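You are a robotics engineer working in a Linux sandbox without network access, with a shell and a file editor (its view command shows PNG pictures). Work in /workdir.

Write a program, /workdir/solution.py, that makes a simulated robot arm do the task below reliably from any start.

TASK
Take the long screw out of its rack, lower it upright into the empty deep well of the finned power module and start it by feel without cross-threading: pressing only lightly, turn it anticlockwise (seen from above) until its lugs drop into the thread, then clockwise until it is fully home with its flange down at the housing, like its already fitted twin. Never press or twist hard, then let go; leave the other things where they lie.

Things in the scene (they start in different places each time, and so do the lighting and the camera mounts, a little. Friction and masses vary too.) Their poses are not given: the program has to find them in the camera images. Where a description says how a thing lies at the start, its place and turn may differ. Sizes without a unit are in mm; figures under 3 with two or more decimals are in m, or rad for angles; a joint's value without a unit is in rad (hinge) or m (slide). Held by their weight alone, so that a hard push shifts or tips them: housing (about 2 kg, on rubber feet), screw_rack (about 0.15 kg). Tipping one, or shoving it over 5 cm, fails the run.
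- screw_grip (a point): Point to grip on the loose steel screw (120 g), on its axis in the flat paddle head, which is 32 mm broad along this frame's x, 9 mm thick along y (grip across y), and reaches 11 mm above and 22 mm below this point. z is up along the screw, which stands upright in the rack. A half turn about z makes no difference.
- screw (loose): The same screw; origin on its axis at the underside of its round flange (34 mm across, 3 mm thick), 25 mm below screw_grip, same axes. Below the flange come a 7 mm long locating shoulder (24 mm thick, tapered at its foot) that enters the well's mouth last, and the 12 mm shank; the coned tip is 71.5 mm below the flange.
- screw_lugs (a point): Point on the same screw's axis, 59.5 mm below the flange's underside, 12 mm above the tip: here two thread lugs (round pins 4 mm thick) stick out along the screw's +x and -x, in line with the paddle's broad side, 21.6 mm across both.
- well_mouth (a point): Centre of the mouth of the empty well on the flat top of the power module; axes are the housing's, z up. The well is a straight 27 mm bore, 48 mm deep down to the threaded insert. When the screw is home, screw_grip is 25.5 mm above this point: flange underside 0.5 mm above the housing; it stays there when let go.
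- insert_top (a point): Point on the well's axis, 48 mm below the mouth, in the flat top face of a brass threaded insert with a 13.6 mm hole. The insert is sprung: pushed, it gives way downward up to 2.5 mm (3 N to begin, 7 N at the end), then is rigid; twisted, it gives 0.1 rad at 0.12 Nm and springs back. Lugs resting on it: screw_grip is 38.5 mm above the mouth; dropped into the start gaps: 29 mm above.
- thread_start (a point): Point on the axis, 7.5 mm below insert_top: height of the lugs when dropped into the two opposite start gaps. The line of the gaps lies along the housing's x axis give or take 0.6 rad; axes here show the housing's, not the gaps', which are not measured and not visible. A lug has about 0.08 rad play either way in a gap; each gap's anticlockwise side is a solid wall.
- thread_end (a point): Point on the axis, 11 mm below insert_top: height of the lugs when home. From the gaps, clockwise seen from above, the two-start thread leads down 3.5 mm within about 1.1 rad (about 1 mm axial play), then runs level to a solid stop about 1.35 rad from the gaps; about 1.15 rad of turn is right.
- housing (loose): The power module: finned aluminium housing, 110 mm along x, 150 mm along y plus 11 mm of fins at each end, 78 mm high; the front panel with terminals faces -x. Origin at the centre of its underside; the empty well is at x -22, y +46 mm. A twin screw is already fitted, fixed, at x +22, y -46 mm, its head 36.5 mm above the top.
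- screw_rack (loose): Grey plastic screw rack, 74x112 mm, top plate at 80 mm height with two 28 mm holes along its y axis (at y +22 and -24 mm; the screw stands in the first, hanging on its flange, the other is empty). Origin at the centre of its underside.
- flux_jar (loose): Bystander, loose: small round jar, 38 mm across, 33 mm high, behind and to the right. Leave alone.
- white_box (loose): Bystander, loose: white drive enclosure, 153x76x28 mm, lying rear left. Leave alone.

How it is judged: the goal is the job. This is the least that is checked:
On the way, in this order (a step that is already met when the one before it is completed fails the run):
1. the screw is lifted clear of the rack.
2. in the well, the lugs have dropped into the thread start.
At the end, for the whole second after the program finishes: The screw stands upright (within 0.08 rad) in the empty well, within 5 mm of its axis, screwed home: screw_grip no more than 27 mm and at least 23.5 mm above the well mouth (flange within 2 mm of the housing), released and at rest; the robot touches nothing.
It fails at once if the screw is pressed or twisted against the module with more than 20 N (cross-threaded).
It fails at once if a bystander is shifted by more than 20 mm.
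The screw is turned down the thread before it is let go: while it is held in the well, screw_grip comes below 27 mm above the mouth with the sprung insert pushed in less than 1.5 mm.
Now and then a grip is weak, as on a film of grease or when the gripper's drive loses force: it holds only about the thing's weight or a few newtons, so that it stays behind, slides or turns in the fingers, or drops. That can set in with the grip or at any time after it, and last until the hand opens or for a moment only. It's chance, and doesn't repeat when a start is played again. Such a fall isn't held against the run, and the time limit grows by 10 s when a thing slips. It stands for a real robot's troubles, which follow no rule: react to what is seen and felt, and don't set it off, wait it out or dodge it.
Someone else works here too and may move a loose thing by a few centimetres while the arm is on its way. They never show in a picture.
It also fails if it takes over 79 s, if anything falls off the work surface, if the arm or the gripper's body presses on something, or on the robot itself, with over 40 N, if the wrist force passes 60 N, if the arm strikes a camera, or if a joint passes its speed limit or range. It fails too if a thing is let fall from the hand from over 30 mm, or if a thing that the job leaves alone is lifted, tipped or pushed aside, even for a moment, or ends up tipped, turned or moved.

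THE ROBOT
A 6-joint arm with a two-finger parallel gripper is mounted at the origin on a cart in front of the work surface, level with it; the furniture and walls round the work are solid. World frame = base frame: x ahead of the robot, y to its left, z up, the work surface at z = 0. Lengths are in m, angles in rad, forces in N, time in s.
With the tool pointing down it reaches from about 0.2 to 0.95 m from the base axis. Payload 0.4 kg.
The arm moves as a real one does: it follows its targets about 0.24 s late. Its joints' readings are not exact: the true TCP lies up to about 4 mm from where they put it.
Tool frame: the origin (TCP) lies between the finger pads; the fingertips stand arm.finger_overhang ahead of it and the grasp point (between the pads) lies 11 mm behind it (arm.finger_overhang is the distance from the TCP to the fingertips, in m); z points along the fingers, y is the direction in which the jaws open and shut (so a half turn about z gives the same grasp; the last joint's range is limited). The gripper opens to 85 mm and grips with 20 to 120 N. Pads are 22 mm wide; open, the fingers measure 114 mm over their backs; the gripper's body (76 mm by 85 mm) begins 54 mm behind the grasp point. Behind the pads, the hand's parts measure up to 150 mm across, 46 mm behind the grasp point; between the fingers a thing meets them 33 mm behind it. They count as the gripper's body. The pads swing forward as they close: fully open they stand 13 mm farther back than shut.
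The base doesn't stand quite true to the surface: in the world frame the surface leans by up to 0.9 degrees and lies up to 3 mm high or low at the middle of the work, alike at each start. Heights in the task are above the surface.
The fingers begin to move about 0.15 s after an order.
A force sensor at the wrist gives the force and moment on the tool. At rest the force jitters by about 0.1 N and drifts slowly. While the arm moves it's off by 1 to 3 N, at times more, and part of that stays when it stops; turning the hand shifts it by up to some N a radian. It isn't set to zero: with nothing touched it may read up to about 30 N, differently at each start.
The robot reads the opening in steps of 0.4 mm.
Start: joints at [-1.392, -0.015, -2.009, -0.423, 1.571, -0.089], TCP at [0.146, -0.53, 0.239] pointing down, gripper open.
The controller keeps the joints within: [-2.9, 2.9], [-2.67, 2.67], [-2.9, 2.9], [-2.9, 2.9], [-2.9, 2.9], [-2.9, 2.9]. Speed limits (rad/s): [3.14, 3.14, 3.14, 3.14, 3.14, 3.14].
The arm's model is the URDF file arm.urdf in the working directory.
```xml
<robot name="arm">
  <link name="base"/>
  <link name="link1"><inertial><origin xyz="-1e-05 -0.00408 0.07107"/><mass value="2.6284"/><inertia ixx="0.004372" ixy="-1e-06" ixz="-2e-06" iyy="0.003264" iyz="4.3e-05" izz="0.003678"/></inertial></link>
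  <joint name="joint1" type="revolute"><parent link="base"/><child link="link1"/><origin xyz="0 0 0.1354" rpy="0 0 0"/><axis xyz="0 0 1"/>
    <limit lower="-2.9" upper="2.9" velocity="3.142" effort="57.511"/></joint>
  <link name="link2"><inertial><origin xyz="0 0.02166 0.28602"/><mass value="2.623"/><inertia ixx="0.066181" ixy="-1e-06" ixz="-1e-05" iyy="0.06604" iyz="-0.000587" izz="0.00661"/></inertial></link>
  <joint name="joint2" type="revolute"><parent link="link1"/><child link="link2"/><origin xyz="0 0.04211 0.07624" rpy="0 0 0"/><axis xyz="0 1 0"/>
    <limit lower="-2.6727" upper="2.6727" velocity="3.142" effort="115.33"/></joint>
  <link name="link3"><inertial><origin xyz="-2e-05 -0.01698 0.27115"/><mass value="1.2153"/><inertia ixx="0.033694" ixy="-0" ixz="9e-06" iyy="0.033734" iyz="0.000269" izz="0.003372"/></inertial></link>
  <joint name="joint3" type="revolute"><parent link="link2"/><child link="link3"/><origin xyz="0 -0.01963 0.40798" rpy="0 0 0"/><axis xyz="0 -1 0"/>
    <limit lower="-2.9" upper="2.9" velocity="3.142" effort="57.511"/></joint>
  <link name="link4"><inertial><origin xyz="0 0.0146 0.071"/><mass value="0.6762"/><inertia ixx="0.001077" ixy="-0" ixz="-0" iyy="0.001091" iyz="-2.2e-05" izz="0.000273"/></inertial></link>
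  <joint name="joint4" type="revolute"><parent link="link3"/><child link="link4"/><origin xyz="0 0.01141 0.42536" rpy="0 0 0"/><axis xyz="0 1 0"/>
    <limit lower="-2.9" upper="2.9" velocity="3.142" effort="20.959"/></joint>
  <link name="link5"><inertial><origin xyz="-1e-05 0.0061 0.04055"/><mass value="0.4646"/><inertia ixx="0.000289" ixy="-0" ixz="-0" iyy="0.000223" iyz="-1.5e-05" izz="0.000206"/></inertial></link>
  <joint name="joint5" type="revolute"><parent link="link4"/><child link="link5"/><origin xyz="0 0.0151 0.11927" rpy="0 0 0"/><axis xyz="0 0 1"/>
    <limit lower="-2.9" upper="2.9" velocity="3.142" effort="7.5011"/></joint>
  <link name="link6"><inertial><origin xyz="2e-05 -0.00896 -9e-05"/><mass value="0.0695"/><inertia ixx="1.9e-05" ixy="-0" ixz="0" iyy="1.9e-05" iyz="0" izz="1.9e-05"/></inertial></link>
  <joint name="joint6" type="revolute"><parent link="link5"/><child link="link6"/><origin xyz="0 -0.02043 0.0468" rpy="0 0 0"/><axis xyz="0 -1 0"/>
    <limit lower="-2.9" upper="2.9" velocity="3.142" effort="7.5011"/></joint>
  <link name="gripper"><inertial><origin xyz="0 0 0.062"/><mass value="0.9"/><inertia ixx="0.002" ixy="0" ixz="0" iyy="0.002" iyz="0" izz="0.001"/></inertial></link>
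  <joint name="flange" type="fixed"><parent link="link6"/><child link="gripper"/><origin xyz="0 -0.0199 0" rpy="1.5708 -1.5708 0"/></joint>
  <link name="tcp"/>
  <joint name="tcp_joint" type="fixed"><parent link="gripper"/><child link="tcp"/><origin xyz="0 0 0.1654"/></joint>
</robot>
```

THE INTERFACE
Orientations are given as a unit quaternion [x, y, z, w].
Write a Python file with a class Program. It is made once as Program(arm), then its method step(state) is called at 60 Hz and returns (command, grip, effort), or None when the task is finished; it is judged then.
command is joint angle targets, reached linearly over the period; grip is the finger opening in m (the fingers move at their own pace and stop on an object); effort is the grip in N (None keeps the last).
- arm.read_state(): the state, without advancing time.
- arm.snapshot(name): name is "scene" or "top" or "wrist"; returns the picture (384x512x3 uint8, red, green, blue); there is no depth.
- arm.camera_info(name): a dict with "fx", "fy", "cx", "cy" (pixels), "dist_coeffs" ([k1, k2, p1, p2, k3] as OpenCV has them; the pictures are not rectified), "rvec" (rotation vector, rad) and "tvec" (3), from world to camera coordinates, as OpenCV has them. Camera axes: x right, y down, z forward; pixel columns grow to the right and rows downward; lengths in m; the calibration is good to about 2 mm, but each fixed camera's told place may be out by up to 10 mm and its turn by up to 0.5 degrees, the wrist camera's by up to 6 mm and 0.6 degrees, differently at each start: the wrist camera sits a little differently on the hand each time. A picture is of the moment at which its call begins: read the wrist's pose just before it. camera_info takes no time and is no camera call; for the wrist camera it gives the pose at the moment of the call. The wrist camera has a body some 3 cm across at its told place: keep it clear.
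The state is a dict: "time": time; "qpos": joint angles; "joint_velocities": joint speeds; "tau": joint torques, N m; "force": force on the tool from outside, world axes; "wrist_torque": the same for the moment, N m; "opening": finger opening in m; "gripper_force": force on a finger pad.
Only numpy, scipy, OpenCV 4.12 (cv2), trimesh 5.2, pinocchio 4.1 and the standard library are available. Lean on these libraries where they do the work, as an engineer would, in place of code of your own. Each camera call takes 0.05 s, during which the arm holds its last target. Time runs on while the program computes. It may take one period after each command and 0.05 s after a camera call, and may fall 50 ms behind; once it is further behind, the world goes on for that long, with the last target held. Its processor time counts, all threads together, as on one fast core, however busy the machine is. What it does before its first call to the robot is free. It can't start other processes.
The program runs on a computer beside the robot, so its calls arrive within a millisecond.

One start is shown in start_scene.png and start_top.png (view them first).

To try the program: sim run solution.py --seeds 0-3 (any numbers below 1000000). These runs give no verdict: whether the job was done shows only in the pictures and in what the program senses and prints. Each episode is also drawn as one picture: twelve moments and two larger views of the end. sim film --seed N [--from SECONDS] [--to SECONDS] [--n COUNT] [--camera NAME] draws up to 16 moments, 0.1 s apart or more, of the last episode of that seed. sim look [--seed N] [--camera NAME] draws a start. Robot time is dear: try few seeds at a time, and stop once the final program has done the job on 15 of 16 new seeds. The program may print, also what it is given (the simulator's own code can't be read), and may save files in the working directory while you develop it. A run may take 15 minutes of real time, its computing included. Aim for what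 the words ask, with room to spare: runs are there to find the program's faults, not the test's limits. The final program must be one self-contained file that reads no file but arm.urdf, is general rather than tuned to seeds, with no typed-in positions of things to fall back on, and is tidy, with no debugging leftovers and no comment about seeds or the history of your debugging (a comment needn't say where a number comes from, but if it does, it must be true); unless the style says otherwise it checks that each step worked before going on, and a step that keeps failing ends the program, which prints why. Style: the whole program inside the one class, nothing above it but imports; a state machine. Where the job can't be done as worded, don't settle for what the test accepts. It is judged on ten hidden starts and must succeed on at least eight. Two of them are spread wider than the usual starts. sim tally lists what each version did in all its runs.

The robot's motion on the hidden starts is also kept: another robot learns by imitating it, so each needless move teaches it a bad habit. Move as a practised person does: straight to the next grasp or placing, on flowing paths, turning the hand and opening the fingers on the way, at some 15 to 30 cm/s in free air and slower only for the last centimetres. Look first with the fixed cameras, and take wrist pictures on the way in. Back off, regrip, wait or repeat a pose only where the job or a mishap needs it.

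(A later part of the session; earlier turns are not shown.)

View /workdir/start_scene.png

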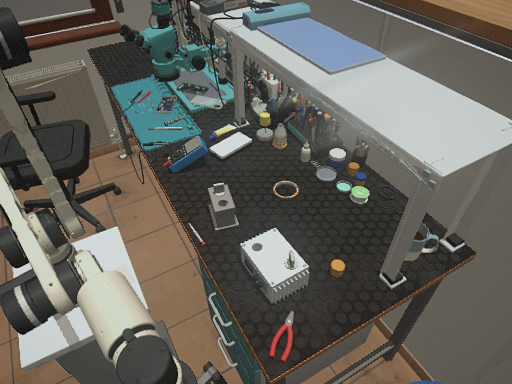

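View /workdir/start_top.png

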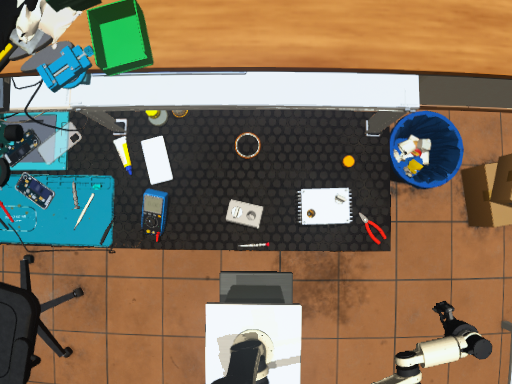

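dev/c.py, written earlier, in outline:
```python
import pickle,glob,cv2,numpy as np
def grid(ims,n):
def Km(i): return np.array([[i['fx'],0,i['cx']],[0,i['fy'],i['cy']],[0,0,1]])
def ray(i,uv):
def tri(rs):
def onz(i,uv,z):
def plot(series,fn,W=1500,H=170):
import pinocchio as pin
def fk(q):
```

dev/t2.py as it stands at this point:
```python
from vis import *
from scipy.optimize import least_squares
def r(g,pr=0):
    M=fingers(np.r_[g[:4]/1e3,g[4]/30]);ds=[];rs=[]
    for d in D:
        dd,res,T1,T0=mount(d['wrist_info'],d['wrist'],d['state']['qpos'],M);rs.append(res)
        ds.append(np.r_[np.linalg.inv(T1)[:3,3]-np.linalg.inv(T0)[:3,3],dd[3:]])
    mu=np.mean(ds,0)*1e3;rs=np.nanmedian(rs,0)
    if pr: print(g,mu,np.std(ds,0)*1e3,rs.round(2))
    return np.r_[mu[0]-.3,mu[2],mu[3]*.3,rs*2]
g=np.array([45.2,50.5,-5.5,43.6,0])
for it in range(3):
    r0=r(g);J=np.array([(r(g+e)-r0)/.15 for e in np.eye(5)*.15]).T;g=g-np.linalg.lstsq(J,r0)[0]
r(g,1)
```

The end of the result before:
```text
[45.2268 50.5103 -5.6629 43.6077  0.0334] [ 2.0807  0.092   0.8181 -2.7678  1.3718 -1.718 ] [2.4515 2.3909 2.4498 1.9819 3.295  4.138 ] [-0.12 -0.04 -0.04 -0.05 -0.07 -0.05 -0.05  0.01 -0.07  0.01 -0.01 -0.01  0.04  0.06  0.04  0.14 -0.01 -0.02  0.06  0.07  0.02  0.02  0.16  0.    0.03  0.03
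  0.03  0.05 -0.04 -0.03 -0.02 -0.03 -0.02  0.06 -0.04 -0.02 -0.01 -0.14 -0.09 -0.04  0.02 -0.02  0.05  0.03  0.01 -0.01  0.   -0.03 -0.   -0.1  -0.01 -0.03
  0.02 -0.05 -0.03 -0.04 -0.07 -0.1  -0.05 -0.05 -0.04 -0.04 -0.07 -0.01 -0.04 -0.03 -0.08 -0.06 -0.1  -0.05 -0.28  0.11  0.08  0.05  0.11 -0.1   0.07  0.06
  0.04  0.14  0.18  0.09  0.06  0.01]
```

```bash
cd /workdir; sed -i 's/g=np.array(\[45.2,50.5,-5.5,43.6,0\])/g=np.array([44.1,49.25,-8.8,42.55,0])/; s/for it in range(3)/for it in range(0)/' dev/t2.py; python dev/t2.py;  python dev/t.py "[.0441,.04925,-.0088,.04255,0]" | tail -n +20
```

```text
[44.1  49.25 -8.8  42.55  0.  ] [ 0.4709 -0.253   1.0389 -0.5203  0.7097 -1.2658] [2.3847 2.159  2.3903 1.7207 2.6445 4.6702] [-0.03 -0.05 -0.06 -0.04 -0.02 -0.1  -0.04 -0.02 -0.02 -0.05 -0.    0.    0.01  0.04  0.03  0.03  0.02 -0.    0.01  0.03  0.11  0.01  0.07  0.01  0.04  0.06
  0.07  0.05 -0.04 -0.03 -0.03 -0.02 -0.04  0.06 -0.61 -0.53 -0.54 -0.5  -0.56 -0.6  -0.56 -0.47  0.05 -0.05  0.01 -0.   -0.   -0.07 -0.1  -0.1  -0.08 -0.09
 -0.09 -0.06 -0.06 -0.09 -0.14 -0.21  0.02 -0.04 -0.06  0.05 -0.08  0.02 -0.02  0.03 -0.04 -0.07 -0.05 -0.04 -0.25  0.1   0.06  0.07  0.11 -0.02 -0.6  -0.58
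 -0.53 -0.42 -0.53 -0.5  -0.66 -0.57]
 [ 0.05 -0.05  0.01 -0.   -0.   -0.07 -0.1  -0.1  -0.08 -0.09 -0.09 -0.06 -0.06 -0.09 -0.14 -0.21  0.02 -0.04 -0.06  0.05 -0.08  0.02 -0.02  0.03 -0.04 -0.07
  -0.05 -0.04 -0.25  0.1   0.06  0.07  0.11 -0.02 -0.6  -0.58 -0.53 -0.42 -0.53 -0.5  -0.66 -0.57]]
mount [ 2.8503  3.2834 -1.2873 -0.5953 -3.6302 -5.4366]
h1 82 [ 548.6567 -200.1556   79.4796] [-0.0019  0.001 ] -0.29 0.13
h2 72 [ 548.4999 -200.2538   79.1758] [-0.0032  0.0016] -0.29 0.09
h3 68 [ 548.2183 -200.5384   79.552 ] [-0.0015  0.0036] -0.29 0.12
r1 60 [510.6766 194.8084  79.2166] [ 0.0042 -0.0006] 0.09 0.09
r2 56 [510.6543 194.7138  78.7331] [0.0025 0.0039] 0.092 0.1
r3 55 [510.6777 194.6336  78.5618] [-0.0009  0.0033] 0.091 0.07
r4 44 [512.489  193.2804  82.3374] [-0.0015 -0.0011] 0.091 0.07
mount [-3.0564  2.0666  0.091  -1.2568 -1.1712  2.5136]
h1 73 [448.8725  97.3589  78.0471] [0.     0.0009] 0.276 0.09
h2 69 [448.8565  97.273   77.8571] [-0.0017  0.001 ] 0.277 0.07
h3 66 [448.6737  96.9316  78.1884] [-0.0005  0.0055] 0.277 0.09
r1 63 [ 442.8145 -111.9681   81.3415] [-0.0017  0.0044] -0.123 0.12
r2 61 [ 442.9255 -112.0526   81.0349] [0.0009 0.0027] -0.123 0.05
r3 59 [ 443.0332 -112.0819   80.9481] [0.    0.005] -0.122 0.06
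r4 62 [ 442.989  -111.9358   80.775 ] [-0.0043  0.0023] -0.122 0.12
mount [ 0.8103  0.0564 -3.3173 -1.3862 -1.2425 -3.9037]
h1 56 [559.3142 135.9942  77.7455] [-0.0054  0.0021] 0.049 0.15
h2 52 [559.248  136.2608  77.4392] [-0.0065  0.0034] 0.048 0.09
h3 42 [559.2212 135.267   77.5536] [-0.0077  0.0018] 0.047 0.12
r1 57 [419.4363 -84.858   80.7249] [0.0136 0.0054] -0.025 0.25
r2 55 [419.3571 -84.8563  79.8901] [0.0126 0.0083] -0.023 0.19
r3 54 [419.2768 -84.8634  79.5248] [0.0085 0.0068] -0.022 0.2
r4 51 [419.9399 -85.5845  81.5058] [-0.0054 -0.0024] -0.026 0.17
mount [ 1.1386  3.7359  1.6071 -1.1842  2.6617  4.8636]
h1 75 [ 477.3396 -163.9314   79.2403] [-0.004   0.0006] -0.244 0.11
h2 70 [ 477.35   -163.869    79.0573] [-0.0036  0.0026] -0.244 0.11
h3 64 [ 477.6019 -163.8574   79.2711] [-0.0036  0.006 ] -0.243 0.09
r1 62 [607.1269 165.5996  79.9721] [-0.0015  0.0008] -0.238 0.07
r2 61 [607.3589 165.8177  79.4236] [0.0002 0.0027] -0.238 0.05
r3 55 [607.2038 165.8742  79.0701] [0.0008 0.0077] -0.237 0.08
r4 62 [607.2139 165.8719  79.4116] [0.0013 0.0043] -0.238 0.1
```

```bash
cd /workdir; cat > solution.py <<'E'
from collections import deque
from types import SimpleNamespace

import cv2
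import numpy as np
import pinocchio as pin


class Program:
    DT = 1 / 60
    LAG = 0.24
    OPEN = 0.045
    EFFORT = 60.0
    FLANGE = 0.016
    LENGTH = 0.0715
    CARRY_TIP = 0.130
    SHELF_X = 0.70
    UNDER_SHELF = 0.185

    def __init__(self, arm):
        self.arm = arm
        self.model = pin.buildModelFromUrdf("arm.urdf")
        self.data = self.model.createData()
        self.tcp = self.model.getFrameId("tcp")
        self.rack = self.rack_model()
        self.housing = self.housing_model()
        self.fingers = self.finger_model()
        self.paddle_votes = np.zeros(36)
        self.wrenches = deque(maxlen=60)
        self.zero = np.zeros(6)
        self.mount = None
        self.last_picture = -1.0
        self.held = np.array([0, 0, self.FLANGE])
        self.sense(arm.read_state())
        self.q = self.now["qpos"].copy()
        self.target = self.at.copy()
        self.velocity = np.zeros(4)
        self.grip = 0.085
        self.enter("survey")

    def enter(self, state):
        self.state = state
        self.running = getattr(self, state)()

    def step(self, state):
        self.sense(state)
        while True:
            try:
                next(self.running)
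                break
            except StopIteration as end:
                if end.value is None:
                    return None
                self.enter(end.value)
        self.q = self.inverse(self.target)
        return self.q, self.grip, self.EFFORT

    def survey(self):
        wrist, top = self.picture("wrist"), self.picture("top")
        if not self.calibrate_mount(wrist):
            print("no fingers"); return
        yield
        self.find_parts(top)
        self.grip = self.OPEN
        return "approach"

    def approach(self):
        rack = self.rack
        yaw = self.nearest(rack.pose[3], 0)
        while True:
            if self.at[2] > rack.pose[2] + 0.045:
                view = self.watch(rack)
                if view:
                    yaw = self.nearest(self.paddle_yaw(view), yaw)
                    if abs(yaw) > 1.9:
                        yaw = self.nearest(yaw, 0)
            goal = np.r_[rack.pose[:2], rack.pose[2] + self.FLANGE, yaw]
            off = np.linalg.norm(self.target[:2] - goal[:2]) + 0.03 * abs(self.target[3] - yaw)
            if off > 0.004 or self.time - rack.seen > 1.5:
                goal[2] = min(goal[2] + 0.04 + 0.8 * off, 0.225)
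            elif self.near(goal, 0.0012):
                return "grasp"
            self.steer(goal, 0.28, np.clip(3 * (self.target[2] - rack.pose[2] - self.FLANGE), 0.05, 0.15))
            yield

    def grasp(self):
        self.grip = 0.0
        start = self.time
        while self.time - start < 0.7:
            yield
        self.picture("wrist")
        return "lift"

    def lift(self):
        goal = self.target.copy()
        goal[2] = self.CARRY_TIP + self.LENGTH + self.FLANGE
        while self.target[2] - self.FLANGE - self.LENGTH < self.rack.pose[2] + 0.01:
            self.steer(goal, 0.1, 0.15)
            yield
        return "carry"

    def over_well(self, height, yaw):
        well = self.housing.pose
        x, y, z = self.held
        c, s = np.cos(yaw), np.sin(yaw)
        return np.array([well[0] - c * x - s * y, well[1] - s * x + c * y, well[2] + height + z, yaw])

    def carry(self):
        housing = self.housing
        while True:
            self.watch(housing)
            yaw = housing.pose[3] - 0.9
            goal = self.over_well(self.LENGTH + 0.008, yaw)
            off = np.linalg.norm(self.target[:2] - goal[:2])
            if self.near(goal, 0.002) and self.time - housing.seen < 0.5:
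                return "lower"
            goal[2] = min(goal[2] + 0.8 * off, self.CARRY_TIP + self.LENGTH + self.FLANGE)
            self.steer(goal, 0.25, 0.15)
            yield

    def comply(self):
        f = self.felt(4)[:2]
        size = np.linalg.norm(f)
        if size > 1.0:
            self.target[:2] += f / size * min(size - 1.0, 8) * 0.0004 * self.DT

    def lower(self):
        goal = self.over_well(0.032, self.target[3])
        while not self.near(goal, 0.004):
            self.steer(goal, 0.05, 0.05)
            yield
        self.picture("wrist")
        self.tare(15)
        while self.felt(3)[2] < 2.5:
            self.target[2] -= (0.008 if self.target[2] > goal[2] - 0.015 else 0.003) * self.DT
            self.comply()
            if self.target[2] < goal[2] - 0.025:
                print("no touch"); return
            yield
        self.touch = self.at[2]
        print("touch", self.touch - self.over_well(0.0135, 0)[2])
        self.target[2] = self.touch - 0.0012
        for _ in range(20):
            self.comply()
            yield
        return "seek"

    def seek(self):
        peak = 0
        while True:
            self.target[3] += 0.3 * self.DT
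            self.comply()
            press = self.felt(4)[2]
            peak = max(peak, press)
            if press < peak - 3:
                break
            if self.target[3] > self.housing.pose[3] + 0.85:
                print("no gap"); return
            yield
        print("gap", self.at[3] - self.housing.pose[3])
        self.picture("wrist")
        return "drop"

    def drop(self):
        while self.felt(3)[2] < 2.5 and self.target[2] > self.touch - 0.0105:
            self.target[2] -= 0.004 * self.DT
            self.comply()
            yield
        print("depth", self.at[2] - self.touch)
        self.target[2] = self.at[2]
        return "screw_in"

    def screw_in(self):
        start = self.target[3]
        while start - self.target[3] < 1.2:
            self.target[3] -= 0.35 * self.DT
            self.target[2] -= 0.35 * self.DT * 0.0035 / 1.1 * (start - self.target[3] < 1.1)
            fz = self.felt(4)[2]
            self.target[2] += np.sign(fz) * max(abs(fz) - 1.5, 0) * 0.0004 * self.DT
            self.comply()
            yield
        for _ in range(25):
            yield
        print("home", self.at[2] - self.touch)
        self.picture("wrist")
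        return "release"

    def release(self):
        self.grip = 0.03
        for _ in range(25):
            yield
        goal = self.target + [0, 0, 0.06, 0]
        while not self.near(goal, 0.004):
            self.steer(goal, 0.1, 0.15)
            yield
        self.picture("wrist")

    # ------------------------------------------------------------ arm

    def hand_pose(self, q):
        pin.framesForwardKinematics(self.model, self.data, q)
        return self.data.oMf[self.tcp].homogeneous.copy()

    def inverse(self, pose):
        c, s = np.cos(pose[3]), np.sin(pose[3])
        down = np.array([[c, s, 0], [s, -c, 0], [0, 0, -1]])
        q = self.q.copy()
        for _ in range(2):
            hand = self.hand_pose(q)
            error = np.r_[pose[:3] - hand[:3, 3], pin.log3(down @ hand[:3, :3].T)]
            jacobian = pin.computeFrameJacobian(self.model, self.data, q, self.tcp, pin.LOCAL_WORLD_ALIGNED)
            q += np.linalg.solve(jacobian, error)
        return q

    def sense(self, state):
        self.now, self.time = state, state["time"]
        hand = self.hand_pose(state["qpos"])
        self.at = np.r_[hand[:3, 3], np.arctan2(hand[1, 0], hand[0, 0])]
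        self.wrenches.append(np.r_[state["force"], state["wrist_torque"]])

    def felt(self, count):
        return np.mean(list(self.wrenches)[-count:], axis=0) - self.zero

    def tare(self, count):
        self.zero += self.felt(count)

    def near(self, goal, distance):
        return np.linalg.norm((self.at - goal) * [1, 1, 1, 0.05]) < distance

    def steer(self, goal, speed, climb):
        goal = goal.copy()
        limit = self.SHELF_X - 0.085 * np.cos(self.target[3]) - 0.01
        if max(goal[2], self.target[2]) > self.UNDER_SHELF + 0.001:
            goal[0] = min(goal[0], limit)
        if self.target[0] > limit + 0.005:
            goal[2] = min(goal[2], self.UNDER_SHELF)
        for axes, top, brake in ((slice(0, 2), speed, 0.5), (slice(2, 3), climb, 0.5), (slice(3, 4), 1.3, 4.0)):
            way = goal[axes] - self.target[axes]
            distance = np.linalg.norm(way) + 1e-9
            change = way / distance * min(top, np.sqrt(2 * brake * distance), 12 * distance) - self.velocity[axes]
            self.velocity[axes] += change * min(1, 1.6 * brake * self.DT / (np.linalg.norm(change) + 1e-9))
        self.target += self.velocity * self.DT

    @staticmethod
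    def nearest(yaw, reference):
        return reference + (yaw - reference + np.pi / 2) % np.pi - np.pi / 2

    # ------------------------------------------------------------ edge models

    @staticmethod
    def line(start, end, count, signed=True):
        start, end = np.array(start, float), np.array(end, float)
        points = start + (np.arange(count)[:, None] + 0.5) / count * (end - start)
        return np.c_[points, np.tile((end - start) / np.linalg.norm(end - start), (count, 1)), np.full(count, signed)]

    @staticmethod
    def circle(centre, radius, count, bright, signed=True):
        a = np.linspace(0, 2 * np.pi, count, endpoint=False)
        radial, tangent = np.c_[np.cos(a), np.sin(a), 0 * a], np.c_[np.sin(a), -np.cos(a), 0 * a]
        return np.c_[centre + radius * radial, tangent if bright else -tangent, np.full(count, signed)]

    def rectangle(self, centre, width, length, spacing):
        corners = centre + np.array([[1, 1, 0], [1, -1, 0], [-1, -1, 0], [-1, 1, 0]]) * [width / 2, length / 2, 0]
        return np.vstack([self.line(a, b, int(np.linalg.norm(b - a) / spacing))
                          for a, b in zip(corners, np.roll(corners, -1, 0))])

    def rack_model(self):
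        centre = np.array([0, -0.022, 0])
        edges = np.vstack([self.rectangle(centre, 0.060, 0.104, 0.004),
                           self.rectangle(centre - [0, 0, 0.078], 0.074, 0.112, 0.006),
                           self.circle([0, -0.046, 0], 0.014, 16, False, False),
                           self.circle([0, 0, 0.003], 0.017, 24, True)])
        return SimpleNamespace(name="rack", edges=edges, centre=centre, size=(0.060, 0.104), height=0.080,
                               pose=None, seen=-np.inf)

    def housing_model(self):
        centre = np.array([0.022, -0.046, 0])
        edges = np.vstack([self.rectangle(centre, 0.110, 0.150, 0.004), self.circle([0, 0, 0], 0.015, 24, False)])
        return SimpleNamespace(name="housing", edges=edges, centre=centre, size=(0.110, 0.150), height=0.078,
                               pose=None, seen=-np.inf)

    def finger_model(self):
        x, inner, outer, pad, tip = 0.011, 0.0441, 0.04925, 0.0428, -0.0088
        edges = []
        for side in (1, -1):
            for start, end, count, signed in (((x, inner, tip - 0.002), (x, inner, tip - 0.031), 16, True),
                                              ((x, outer, tip - 0.031), (x, outer, tip - 0.011), 12, True),
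                                              ((x, outer - 0.001, tip), (x, inner + 0.0005, tip), 6, False),
                                              ((-x, pad, tip - 0.018), (-x, pad, tip - 0.004), 8, True)):
                ends = (np.array([start, end]) * [1, side, 1])[::side]
                edges.append(self.line(*ends, count, signed))
        return np.vstack(edges)

    # ------------------------------------------------------------ vision

    @staticmethod
    def transform(shift, turn=(0, 0, 0)):
        return pin.SE3(pin.exp3(np.array(turn, float)), np.array(shift, float)).homogeneous

    def frame(self, pose):
        return self.transform(pose[:3], (0, 0, pose[3]))

    def picture(self, name):
        hand = self.hand_pose(self.arm.read_state()["qpos"])
        info = self.arm.camera_info(name)
        rgb = self.arm.snapshot(name)
        self.last_picture = self.time
        world = self.transform(info["tvec"], info["rvec"])
        if name == "wrist" and self.mount is not None:
            world = self.mount @ np.linalg.inv(hand)
        grey = cv2.GaussianBlur(cv2.transform(rgb.astype(np.float32), np.full((1, 3), 1 / 3)), (0, 0), 0.7)
        return SimpleNamespace(rgb=rgb, grey=grey, lens=info, world=world, hand=hand)

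    @staticmethod
    def project(lens, to_camera, points):
        local = points @ to_camera[:3, :3].T + to_camera[:3, 3]
        flat = local[..., :2] / local[..., 2:]
        flat = flat * (1 + lens["dist_coeffs"][0] * (flat ** 2).sum(-1, keepdims=True))
        return flat * [lens["fx"], lens["fy"]] + [lens["cx"], lens["cy"]]

    def project_edges(self, view, to_camera, edges):
        pixels = self.project(view.lens, to_camera, edges[:, :3])
        along = self.project(view.lens, to_camera, edges[:, :3] + 1e-4 * edges[:, 3:6]) - pixels
        return pixels, np.c_[along[:, 1], -along[:, 0]] / np.linalg.norm(along, axis=1)[:, None]

    @staticmethod
    def in_picture(pixels):
        return ((pixels > 3) & (pixels < [508, 380])).all(-1)

    @staticmethod
    def slopes(grey, softness):
        level = np.log(grey + 10)
        slope = np.nan_to_num(np.dstack([cv2.Sobel(level, -1, 1, 0), cv2.Sobel(level, -1, 0, 1)]) / 8)
        return slope / (np.hypot(slope[..., :1], slope[..., 1:]) + np.float32(softness))

    def fit(self, view, edges, place, start, spread, reaches):
        """Fit the parameters of place(parameters) -> model-to-camera transform."""
        parameters, spread = np.array(start, float), np.array(spread)
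        rows = np.arange(len(edges))
        for reach in reaches:
            pixels, normals = self.project_edges(view, place(parameters), edges)
            offsets = np.arange(-reach - 1, reach + 1.01, 0.5)
            samples = (pixels[:, None] + offsets[:, None] * normals[:, None]).astype(np.float32)
            profile = cv2.remap(view.grey, samples, None, cv2.INTER_LINEAR, borderValue=np.nan)
            rise = np.nan_to_num(profile[:, 2:] - profile[:, :-2])
            rise = np.where(edges[:, 6:] > 0, rise, abs(rise))
            before, here, after = rise[:, :-2], rise[:, 1:-1], rise[:, 2:]
            contrast = here.clip(0) / (np.nan_to_num(profile[:, 2:-2]) + 15)
            strength = ((here > before) & (here >= after)) * contrast / (contrast + 0.06)
            best = rows, (strength * np.exp(-0.5 * (offsets[2:-2] / reach) ** 2)).argmax(1)
            strength = strength[best] * (strength[best] > 0.25)
            curve = np.minimum(before[best] - 2 * here[best] + after[best], -1e-6)
            found = np.where(strength > 0, offsets[2:-2][best[1]] + 0.25 * (before[best] - after[best]) / curve, 0)
            jacobian = np.stack([((self.project(view.lens, place(parameters + nudge), edges[:, :3]) - pixels)
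                                  * normals).sum(1) / 1e-5 for nudge in np.eye(len(spread)) * 1e-5], axis=1)
            change = np.zeros(len(spread))
            for _ in range(4):
                weight = strength / (1 + ((found - jacobian @ change) / (0.3 * reach)) ** 2) ** 2
                information = jacobian.T @ (jacobian * weight[:, None]) + np.diag(spread ** -2.0)
                change = np.linalg.solve(information, jacobian.T @ (weight * found) - (parameters - start) / spread ** 2)
            parameters += change
        matched = (strength > 0) & (abs(found - jacobian @ change) < 1)
        return SimpleNamespace(parameters=parameters, share=matched.sum() / max(self.in_picture(pixels).sum(), 1),
                               doubt=np.sqrt(np.diag(np.linalg.inv(information))), pixels=pixels, matched=matched)

    def calibrate_mount(self, view):
        told = view.world @ view.hand
        slope = self.slopes(view.grey, 0.05)
        across, down = cv2.split(slope)
        best = (-np.inf, None)
        for depth in np.arange(-0.0075, 0.008, 0.0015):
            pixels, normals = self.project_edges(view, self.transform((0, 0, depth)) @ told, self.fingers)
            score = 0
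            for pixel, normal, signed in zip(pixels, normals, self.fingers[:, 6]):
                rise = (cv2.getRectSubPix(across, (61, 61), pixel) * normal[0]
                        + cv2.getRectSubPix(down, (61, 61), pixel) * normal[1])
                score = score + (rise if signed else abs(rise))
            _, peak, _, where = cv2.minMaxLoc(score)
            if peak > best[0]:
                best = (peak, np.r_[(np.array(where) - 30) * 0.13 / view.lens["fx"], depth, 0, 0, 0])

        def place(error):
            return self.transform(error[:3], error[3:]) @ told

        fit = self.fit(view, self.fingers, place, best[1], [0.01] * 3 + [0.01] * 3, (6, 4, 3, 2, 2))
        if fit.share > 0.7:
            self.mount = place(fit.parameters)
        return self.mount is not None

    def plan_view(self, view, image, xs, ys, height):
        grid = np.stack([*np.meshgrid(xs, ys), np.full((len(ys), len(xs)), height)], axis=-1)
        pixels = self.project(view.lens, view.world, grid).astype(np.float32)
        return cv2.remap(image, pixels, None, cv2.INTER_LINEAR, borderValue=np.nan)

    def find_parts(self, view):
        cell = 0.004
        xs, ys = np.arange(0.28, 0.75, cell), np.arange(-0.48, 0.50, cell)
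        plan = np.nan_to_num(self.plan_view(view, view.rgb.astype(np.float32), xs, ys, 0.079))
        level = plan.min(2)
        pale = np.clip((level - 1.3 * np.median(level) - 10) / 25, 0, 1) * (level > 0.72 * plan.max(2))
        grid = np.meshgrid(xs, ys)
        window = np.meshgrid(*[np.arange(-28, 29) * cell] * 2)

        def outside(x, y, yaw, size):
            c, s = np.cos(yaw), np.sin(yaw)
            return np.maximum(abs(c * x + s * y) - size[0] / 2, abs(c * y - s * x) - size[1] / 2)

        for part, size in ((self.housing, (0.110, 0.160)), (None, (0.073, 0.147)), (self.rack, (0.068, 0.108))):
            candidates = []
            for yaw in np.linspace(-np.pi / 2, np.pi / 2, 24, endpoint=False):
                distance = outside(*window, yaw, size)
                inside, rim = distance < 0, (distance > 0) & (distance < 0.012)
                kernel = (inside / inside.sum() - 0.5 * rim / rim.sum()).astype(np.float32)
                _, peak, _, (i, j) = cv2.minMaxLoc(cv2.filter2D(pale, -1, kernel, borderType=cv2.BORDER_CONSTANT))
                candidates.append((peak, xs[i], ys[j], yaw))
            peak, x, y, yaw = max(candidates)
            pale[outside(grid[0] - x, grid[1] - y, yaw, size) < cell] = 0
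            if part:
                turn = self.transform((0, 0, 0), (0, 0, yaw))[:3, :3]
                part.pose = np.r_[[x, y, part.height] - turn @ part.centre, yaw]

    def visible_edges(self, view, part, pose):
        eye = np.linalg.inv(view.world @ self.frame(pose))[:3, 3]
        points = part.edges[:, :3]
        crossing = points + (eye - points) * (points[:, 2:] / (points[:, 2:] - eye[2]))
        covered = (abs(crossing - part.centre)[:, :2] < np.array(part.size) / 2 + 0.003).all(1)
        return part.edges[(points[:, 2] >= 0) | ~covered]

    def search(self, view, part):
        cell, shift, half = 0.002, 34, 48
        edges = self.visible_edges(view, part, part.pose)
        middle = (self.frame(part.pose) @ np.r_[part.centre, 1])[:3]
        steps = np.arange(-shift - half, shift + half + 1) * cell
        layers = []
        for layer in (edges[edges[:, 2] >= 0], edges[edges[:, 2] < 0]):
            if len(layer):
                plan = self.plan_view(view, view.grey, middle[0] + steps, middle[1] + steps,
                                      part.pose[2] + np.median(layer[:, 2]))
                layers.append((layer[layer[:, 6] > 0], self.slopes(plan, 0.05)))
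        candidates = []
        for yaw in part.pose[3] + np.linspace(-0.36, 0.36, 13):
            turn = self.transform((0, 0, 0), (0, 0, yaw))[:2, :2]
            score = 0
            for layer, slope in layers:
                template = np.zeros((2 * half + 1, 2 * half + 1, 2), np.float32)
                i, j = np.rint((layer[:, :2] - part.centre[:2]) @ turn.T / cell + half).astype(int).T
                template[j, i] = np.c_[layer[:, 4], -layer[:, 3]] @ turn.T
                score = score + cv2.matchTemplate(slope, template, cv2.TM_CCORR)
            _, peak, _, where = cv2.minMaxLoc(score)
            candidates.append((peak, *(middle[:2] + (np.array(where) - shift) * cell - turn @ part.centre[:2]), yaw))
        _, x, y, yaw = max(candidates)
        return np.array([x, y, part.pose[2], yaw])

    def locate(self, view, part):
        pose = self.search(view, part)
        start = view.world @ self.frame(pose)
        fit = self.fit(view, self.visible_edges(view, part, pose), lambda d: start @ self.transform(d[:3], d[3:]),
                       np.zeros(6), [0.01, 0.01, 0.004, 0.006, 0.006, 0.1], (7, 5, 3, 2))
        if fit.share < 0.45 or fit.doubt[:2].max() > 0.001:
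            return False
        part.pose = np.r_[(self.frame(pose) @ np.r_[fit.parameters[:3], 1])[:3], pose[3] + fit.parameters[5]]
        part.seen = self.time
        return True

    def watch(self, part):
        if self.time - self.last_picture < 0.3:
            return None
        to_camera = self.mount @ np.linalg.inv(self.hand_pose(self.now["qpos"])) @ self.frame(part.pose)
        if self.in_picture(self.project(self.arm.camera_info("wrist"), to_camera, part.edges[:, :3])).mean() < 0.65:
            return None
        view = self.picture("wrist")
        return view if self.locate(view, part) else None

    def paddle_yaw(self, view):
        slope = self.slopes(view.grey, 0.03)
        x, y, z = np.meshgrid([-1, 1], [-1, 1], [0, 1])
        x, y, z = x.ravel(), y.ravel(), z.ravel()
        corners = np.vstack([np.c_[x * a, y * b, 0.003 + z * c]
                             for a, b, c in ((0.016, 0.002, 0.030), (0.0135, 0.0045, 0.030), (0.013, 0.002, 0.033))])
        yaws = np.linspace(0, np.pi, len(self.paddle_votes), endpoint=False)
        for k, yaw in enumerate(yaws):
            pixels = self.project(view.lens, view.world @ self.frame(np.r_[self.rack.pose[:3], yaw]), corners)
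            hull = cv2.convexHull(pixels.astype(np.float32))[:, 0]
            sides = np.roll(hull, -1, 0) - hull
            lengths = np.linalg.norm(sides, axis=1)
            share = (np.arange(8)[:, None, None] + 0.5) / 8
            found = cv2.remap(slope, (hull + share * sides).astype(np.float32), None, cv2.INTER_LINEAR)
            across = abs(found[..., 0] * sides[:, 1] - found[..., 1] * sides[:, 0])
            along = abs((found * sides).sum(-1))
            self.paddle_votes[k] += (across - along).mean(0).sum() / lengths.sum()
        return yaws[self.paddle_votes.argmax()]
E
cat > dev/wrap.py <<'E'


import pickle, os, time as _time
Base = Program
class Program(Base):
    def __init__(s, arm):
        s.log=[]; s.pics=[]; s.fits=[]; s.msgs=[]
        super().__init__(arm)
    def enter(s, state):
        s.msgs.append('%s@%.1f'%(state,s.time)); super().enter(state)
    def picture(s, name):
        v=super().picture(name); s.pics.append(dict(name=name,t=s.time,state=s.state,rgb=v.rgb,lens=v.lens,world=v.world,hand=v.hand,fits=[],rack=s.rack.pose,housing=s.housing.pose)); return v
    def fit(s,*a,**k):
        f=super().fit(*a,**k); s.pics[-1]['fits'].append(vars(f)); return f
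    def locate(s,v,p):
        r=super().locate(v,p); s.pics[-1]['loc']=(p.name,r,p.pose); return r
    def step(s, st):
        t0=_time.process_time()
        try: r=super().step(st)
        except Exception:
            import traceback; traceback.print_exc(); print(traceback.format_exc()); r=None
        s.log.append(dict(st,state=s.state,target=s.target.copy(),at=s.at,felt=s.felt(1),cpu=_time.process_time()-t0))
        if r is None or st['time']>75 or (len(s.log)%240==0 and DUMP_OFTEN):
            if r is None or st['time']>75: print(' '.join(s.msgs)); print('log',s.key())
            pickle.dump(dict(log=s.log,pics=s.pics,mount=s.mount,votes=s.paddle_votes),open('dev/runs/%s.pkl'%s.key(),'wb'))
            if st['time']>75: return None
        return r
    def key(s): return '%05d'%int(abs(s.pics[1]['lens']['tvec'][0]+s.pics[1]['lens']['tvec'][1])*1e5)
DUMP_OFTEN=False
E
mkdir -p dev/runs; cat > go.sh <<'E'
cat solution.py dev/wrap.py > trial.py; sim run trial.py --seeds $1 | grep -v drawn | sed 's/(forces smoothed.*limit)//' | tee dev/last.txt
python - <<'P'
import re,os
s=None
for l in open('dev/last.txt'):
    m=re.match(r'seed (\d+):',l)
    if m: s=m[1]
    m=re.match(r'\s*log (\d+)',l)
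    if m: os.replace('dev/runs/%s.pkl'%m[1],'dev/runs/s%s.pkl'%s)
P
E
cat > dev/show.py <<'E'
from c import *
import sys
r=pickle.load(open('dev/runs/s%s.pkl'%sys.argv[1],'rb'));L=r['log']
t0=float(sys.argv[2]) if len(sys.argv)>2 else 0;t1=float(sys.argv[3]) if len(sys.argv)>3 else 999
L=[l for l in L if t0<=l['time']<=t1];g=lambda k:np.array([l[k] for l in L]);t=g('time');at=g('at');tg=g('target');F=g('felt')
plot([('xy',t,np.c_[at[:,:2],tg[:,:2]]-np.r_[at[-1,:2],at[-1,:2]]),('z',t,np.c_[at[:,2],tg[:,2]]),('yaw',t,np.c_[at[:,3],tg[:,3]]),('speed',t,np.linalg.norm(np.gradient(at[:,:3],t,axis=0),axis=1)),('F',t,F[:,:3]),('Txy',t,F[:,3:5]),('Tz',t,F[:,5]),('open',t,g('opening')),('gf',t,g('gripper_force'))],'dev/b.png',H=150)
ims=[]
for p in r['pics']:
    if not t0<=p['t']<=t1: continue
    im=p['rgb'][...,::-1].copy()
    for f in p['fits']:
        for u,mm in zip(f['pixels'],f['matched']):
            if 0<=u[0]<511 and 0<=u[1]<383: im[int(u[1]+.5),int(u[0]+.5)]=(0,255,0) if mm else (0,0,255)
    cv2.putText(im,'%s %.1f'%(p['state'],p['t']),(5,15),0,.5,(0,255,255));ims.append(im)
    print(round(p['t'],2),p['state'],p.get('loc'),[(round(f['share'],2),(f['doubt'][:3]*1e3).round(2)) for f in p['fits']])
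if ims: cv2.imwrite('dev/a.png',grid(ims[-20:],4))
print('cpu',np.sort(g('cpu'))[-8:])
E
bash go.sh 0-1; python dev/show.py 0
```

View /workdir/dev/a.png

View /workdir/dev/b.png

```text
seed 0: stopped at 75.01 s: the program stopped with an error, or used up its computing time (75.01 s, 0.11 s of it while the program computed)
  peaks : {'wrist_N': 1.33, 'joint_speed': 0.29}
  printed:
    Traceback (most recent call last):
      File "/workdir/trial.py", line 516, in step
        pickle.dump(dict(log=s.log,pics=s.pics,mount=s.mount,votes=s.paddle_votes),open('dev/runs/%s.pkl'%s.key(),'wb'))
        ~~~~~~~~~~~^^^^^^^^^^^^^^^^^^^^^^^^^^^^^^^^^^^^^^^^^^^^^^^^^^^^^^^^^^^^^^^^^^^^^^^^^^^^^^^^^^^^^^^^^^^^^^^^^^^^^
    OSError: [Errno 27] File too large
    survey@0.0 approach@0.1
    log 55922
seed 1: stopped at 75.02 s: the program stopped with an error, or used up its computing time (75.02 s, 0.1 s of it while the program computed)
  peaks : {'wrist_N': 1.57, 'joint_speed': 0.28}
  printed:
    Traceback (most recent call last):
      File "/workdir/trial.py", line 516, in step
        pickle.dump(dict(log=s.log,pics=s.pics,mount=s.mount,votes=s.paddle_votes),open('dev/runs/%s.pkl'%s.key(),'wb'))
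        ~~~~~~~~~~~^^^^^^^^^^^^^^^^^^^^^^^^^^^^^^^^^^^^^^^^^^^^^^^^^^^^^^^^^^^^^^^^^^^^^^^^^^^^^^^^^^^^^^^^^^^^^^^^^^^^^
    OSError: [Errno 27] File too large
    survey@0.0 approach@0.1
    log 51730
2 run
Traceback (most recent call last):
  File "/workdir/dev/show.py", line 3, in <module>
    r=pickle.load(open('dev/runs/s%s.pkl'%sys.argv[1],'rb'));L=r['log']
_pickle.UnpicklingError: pickle data was truncated
```

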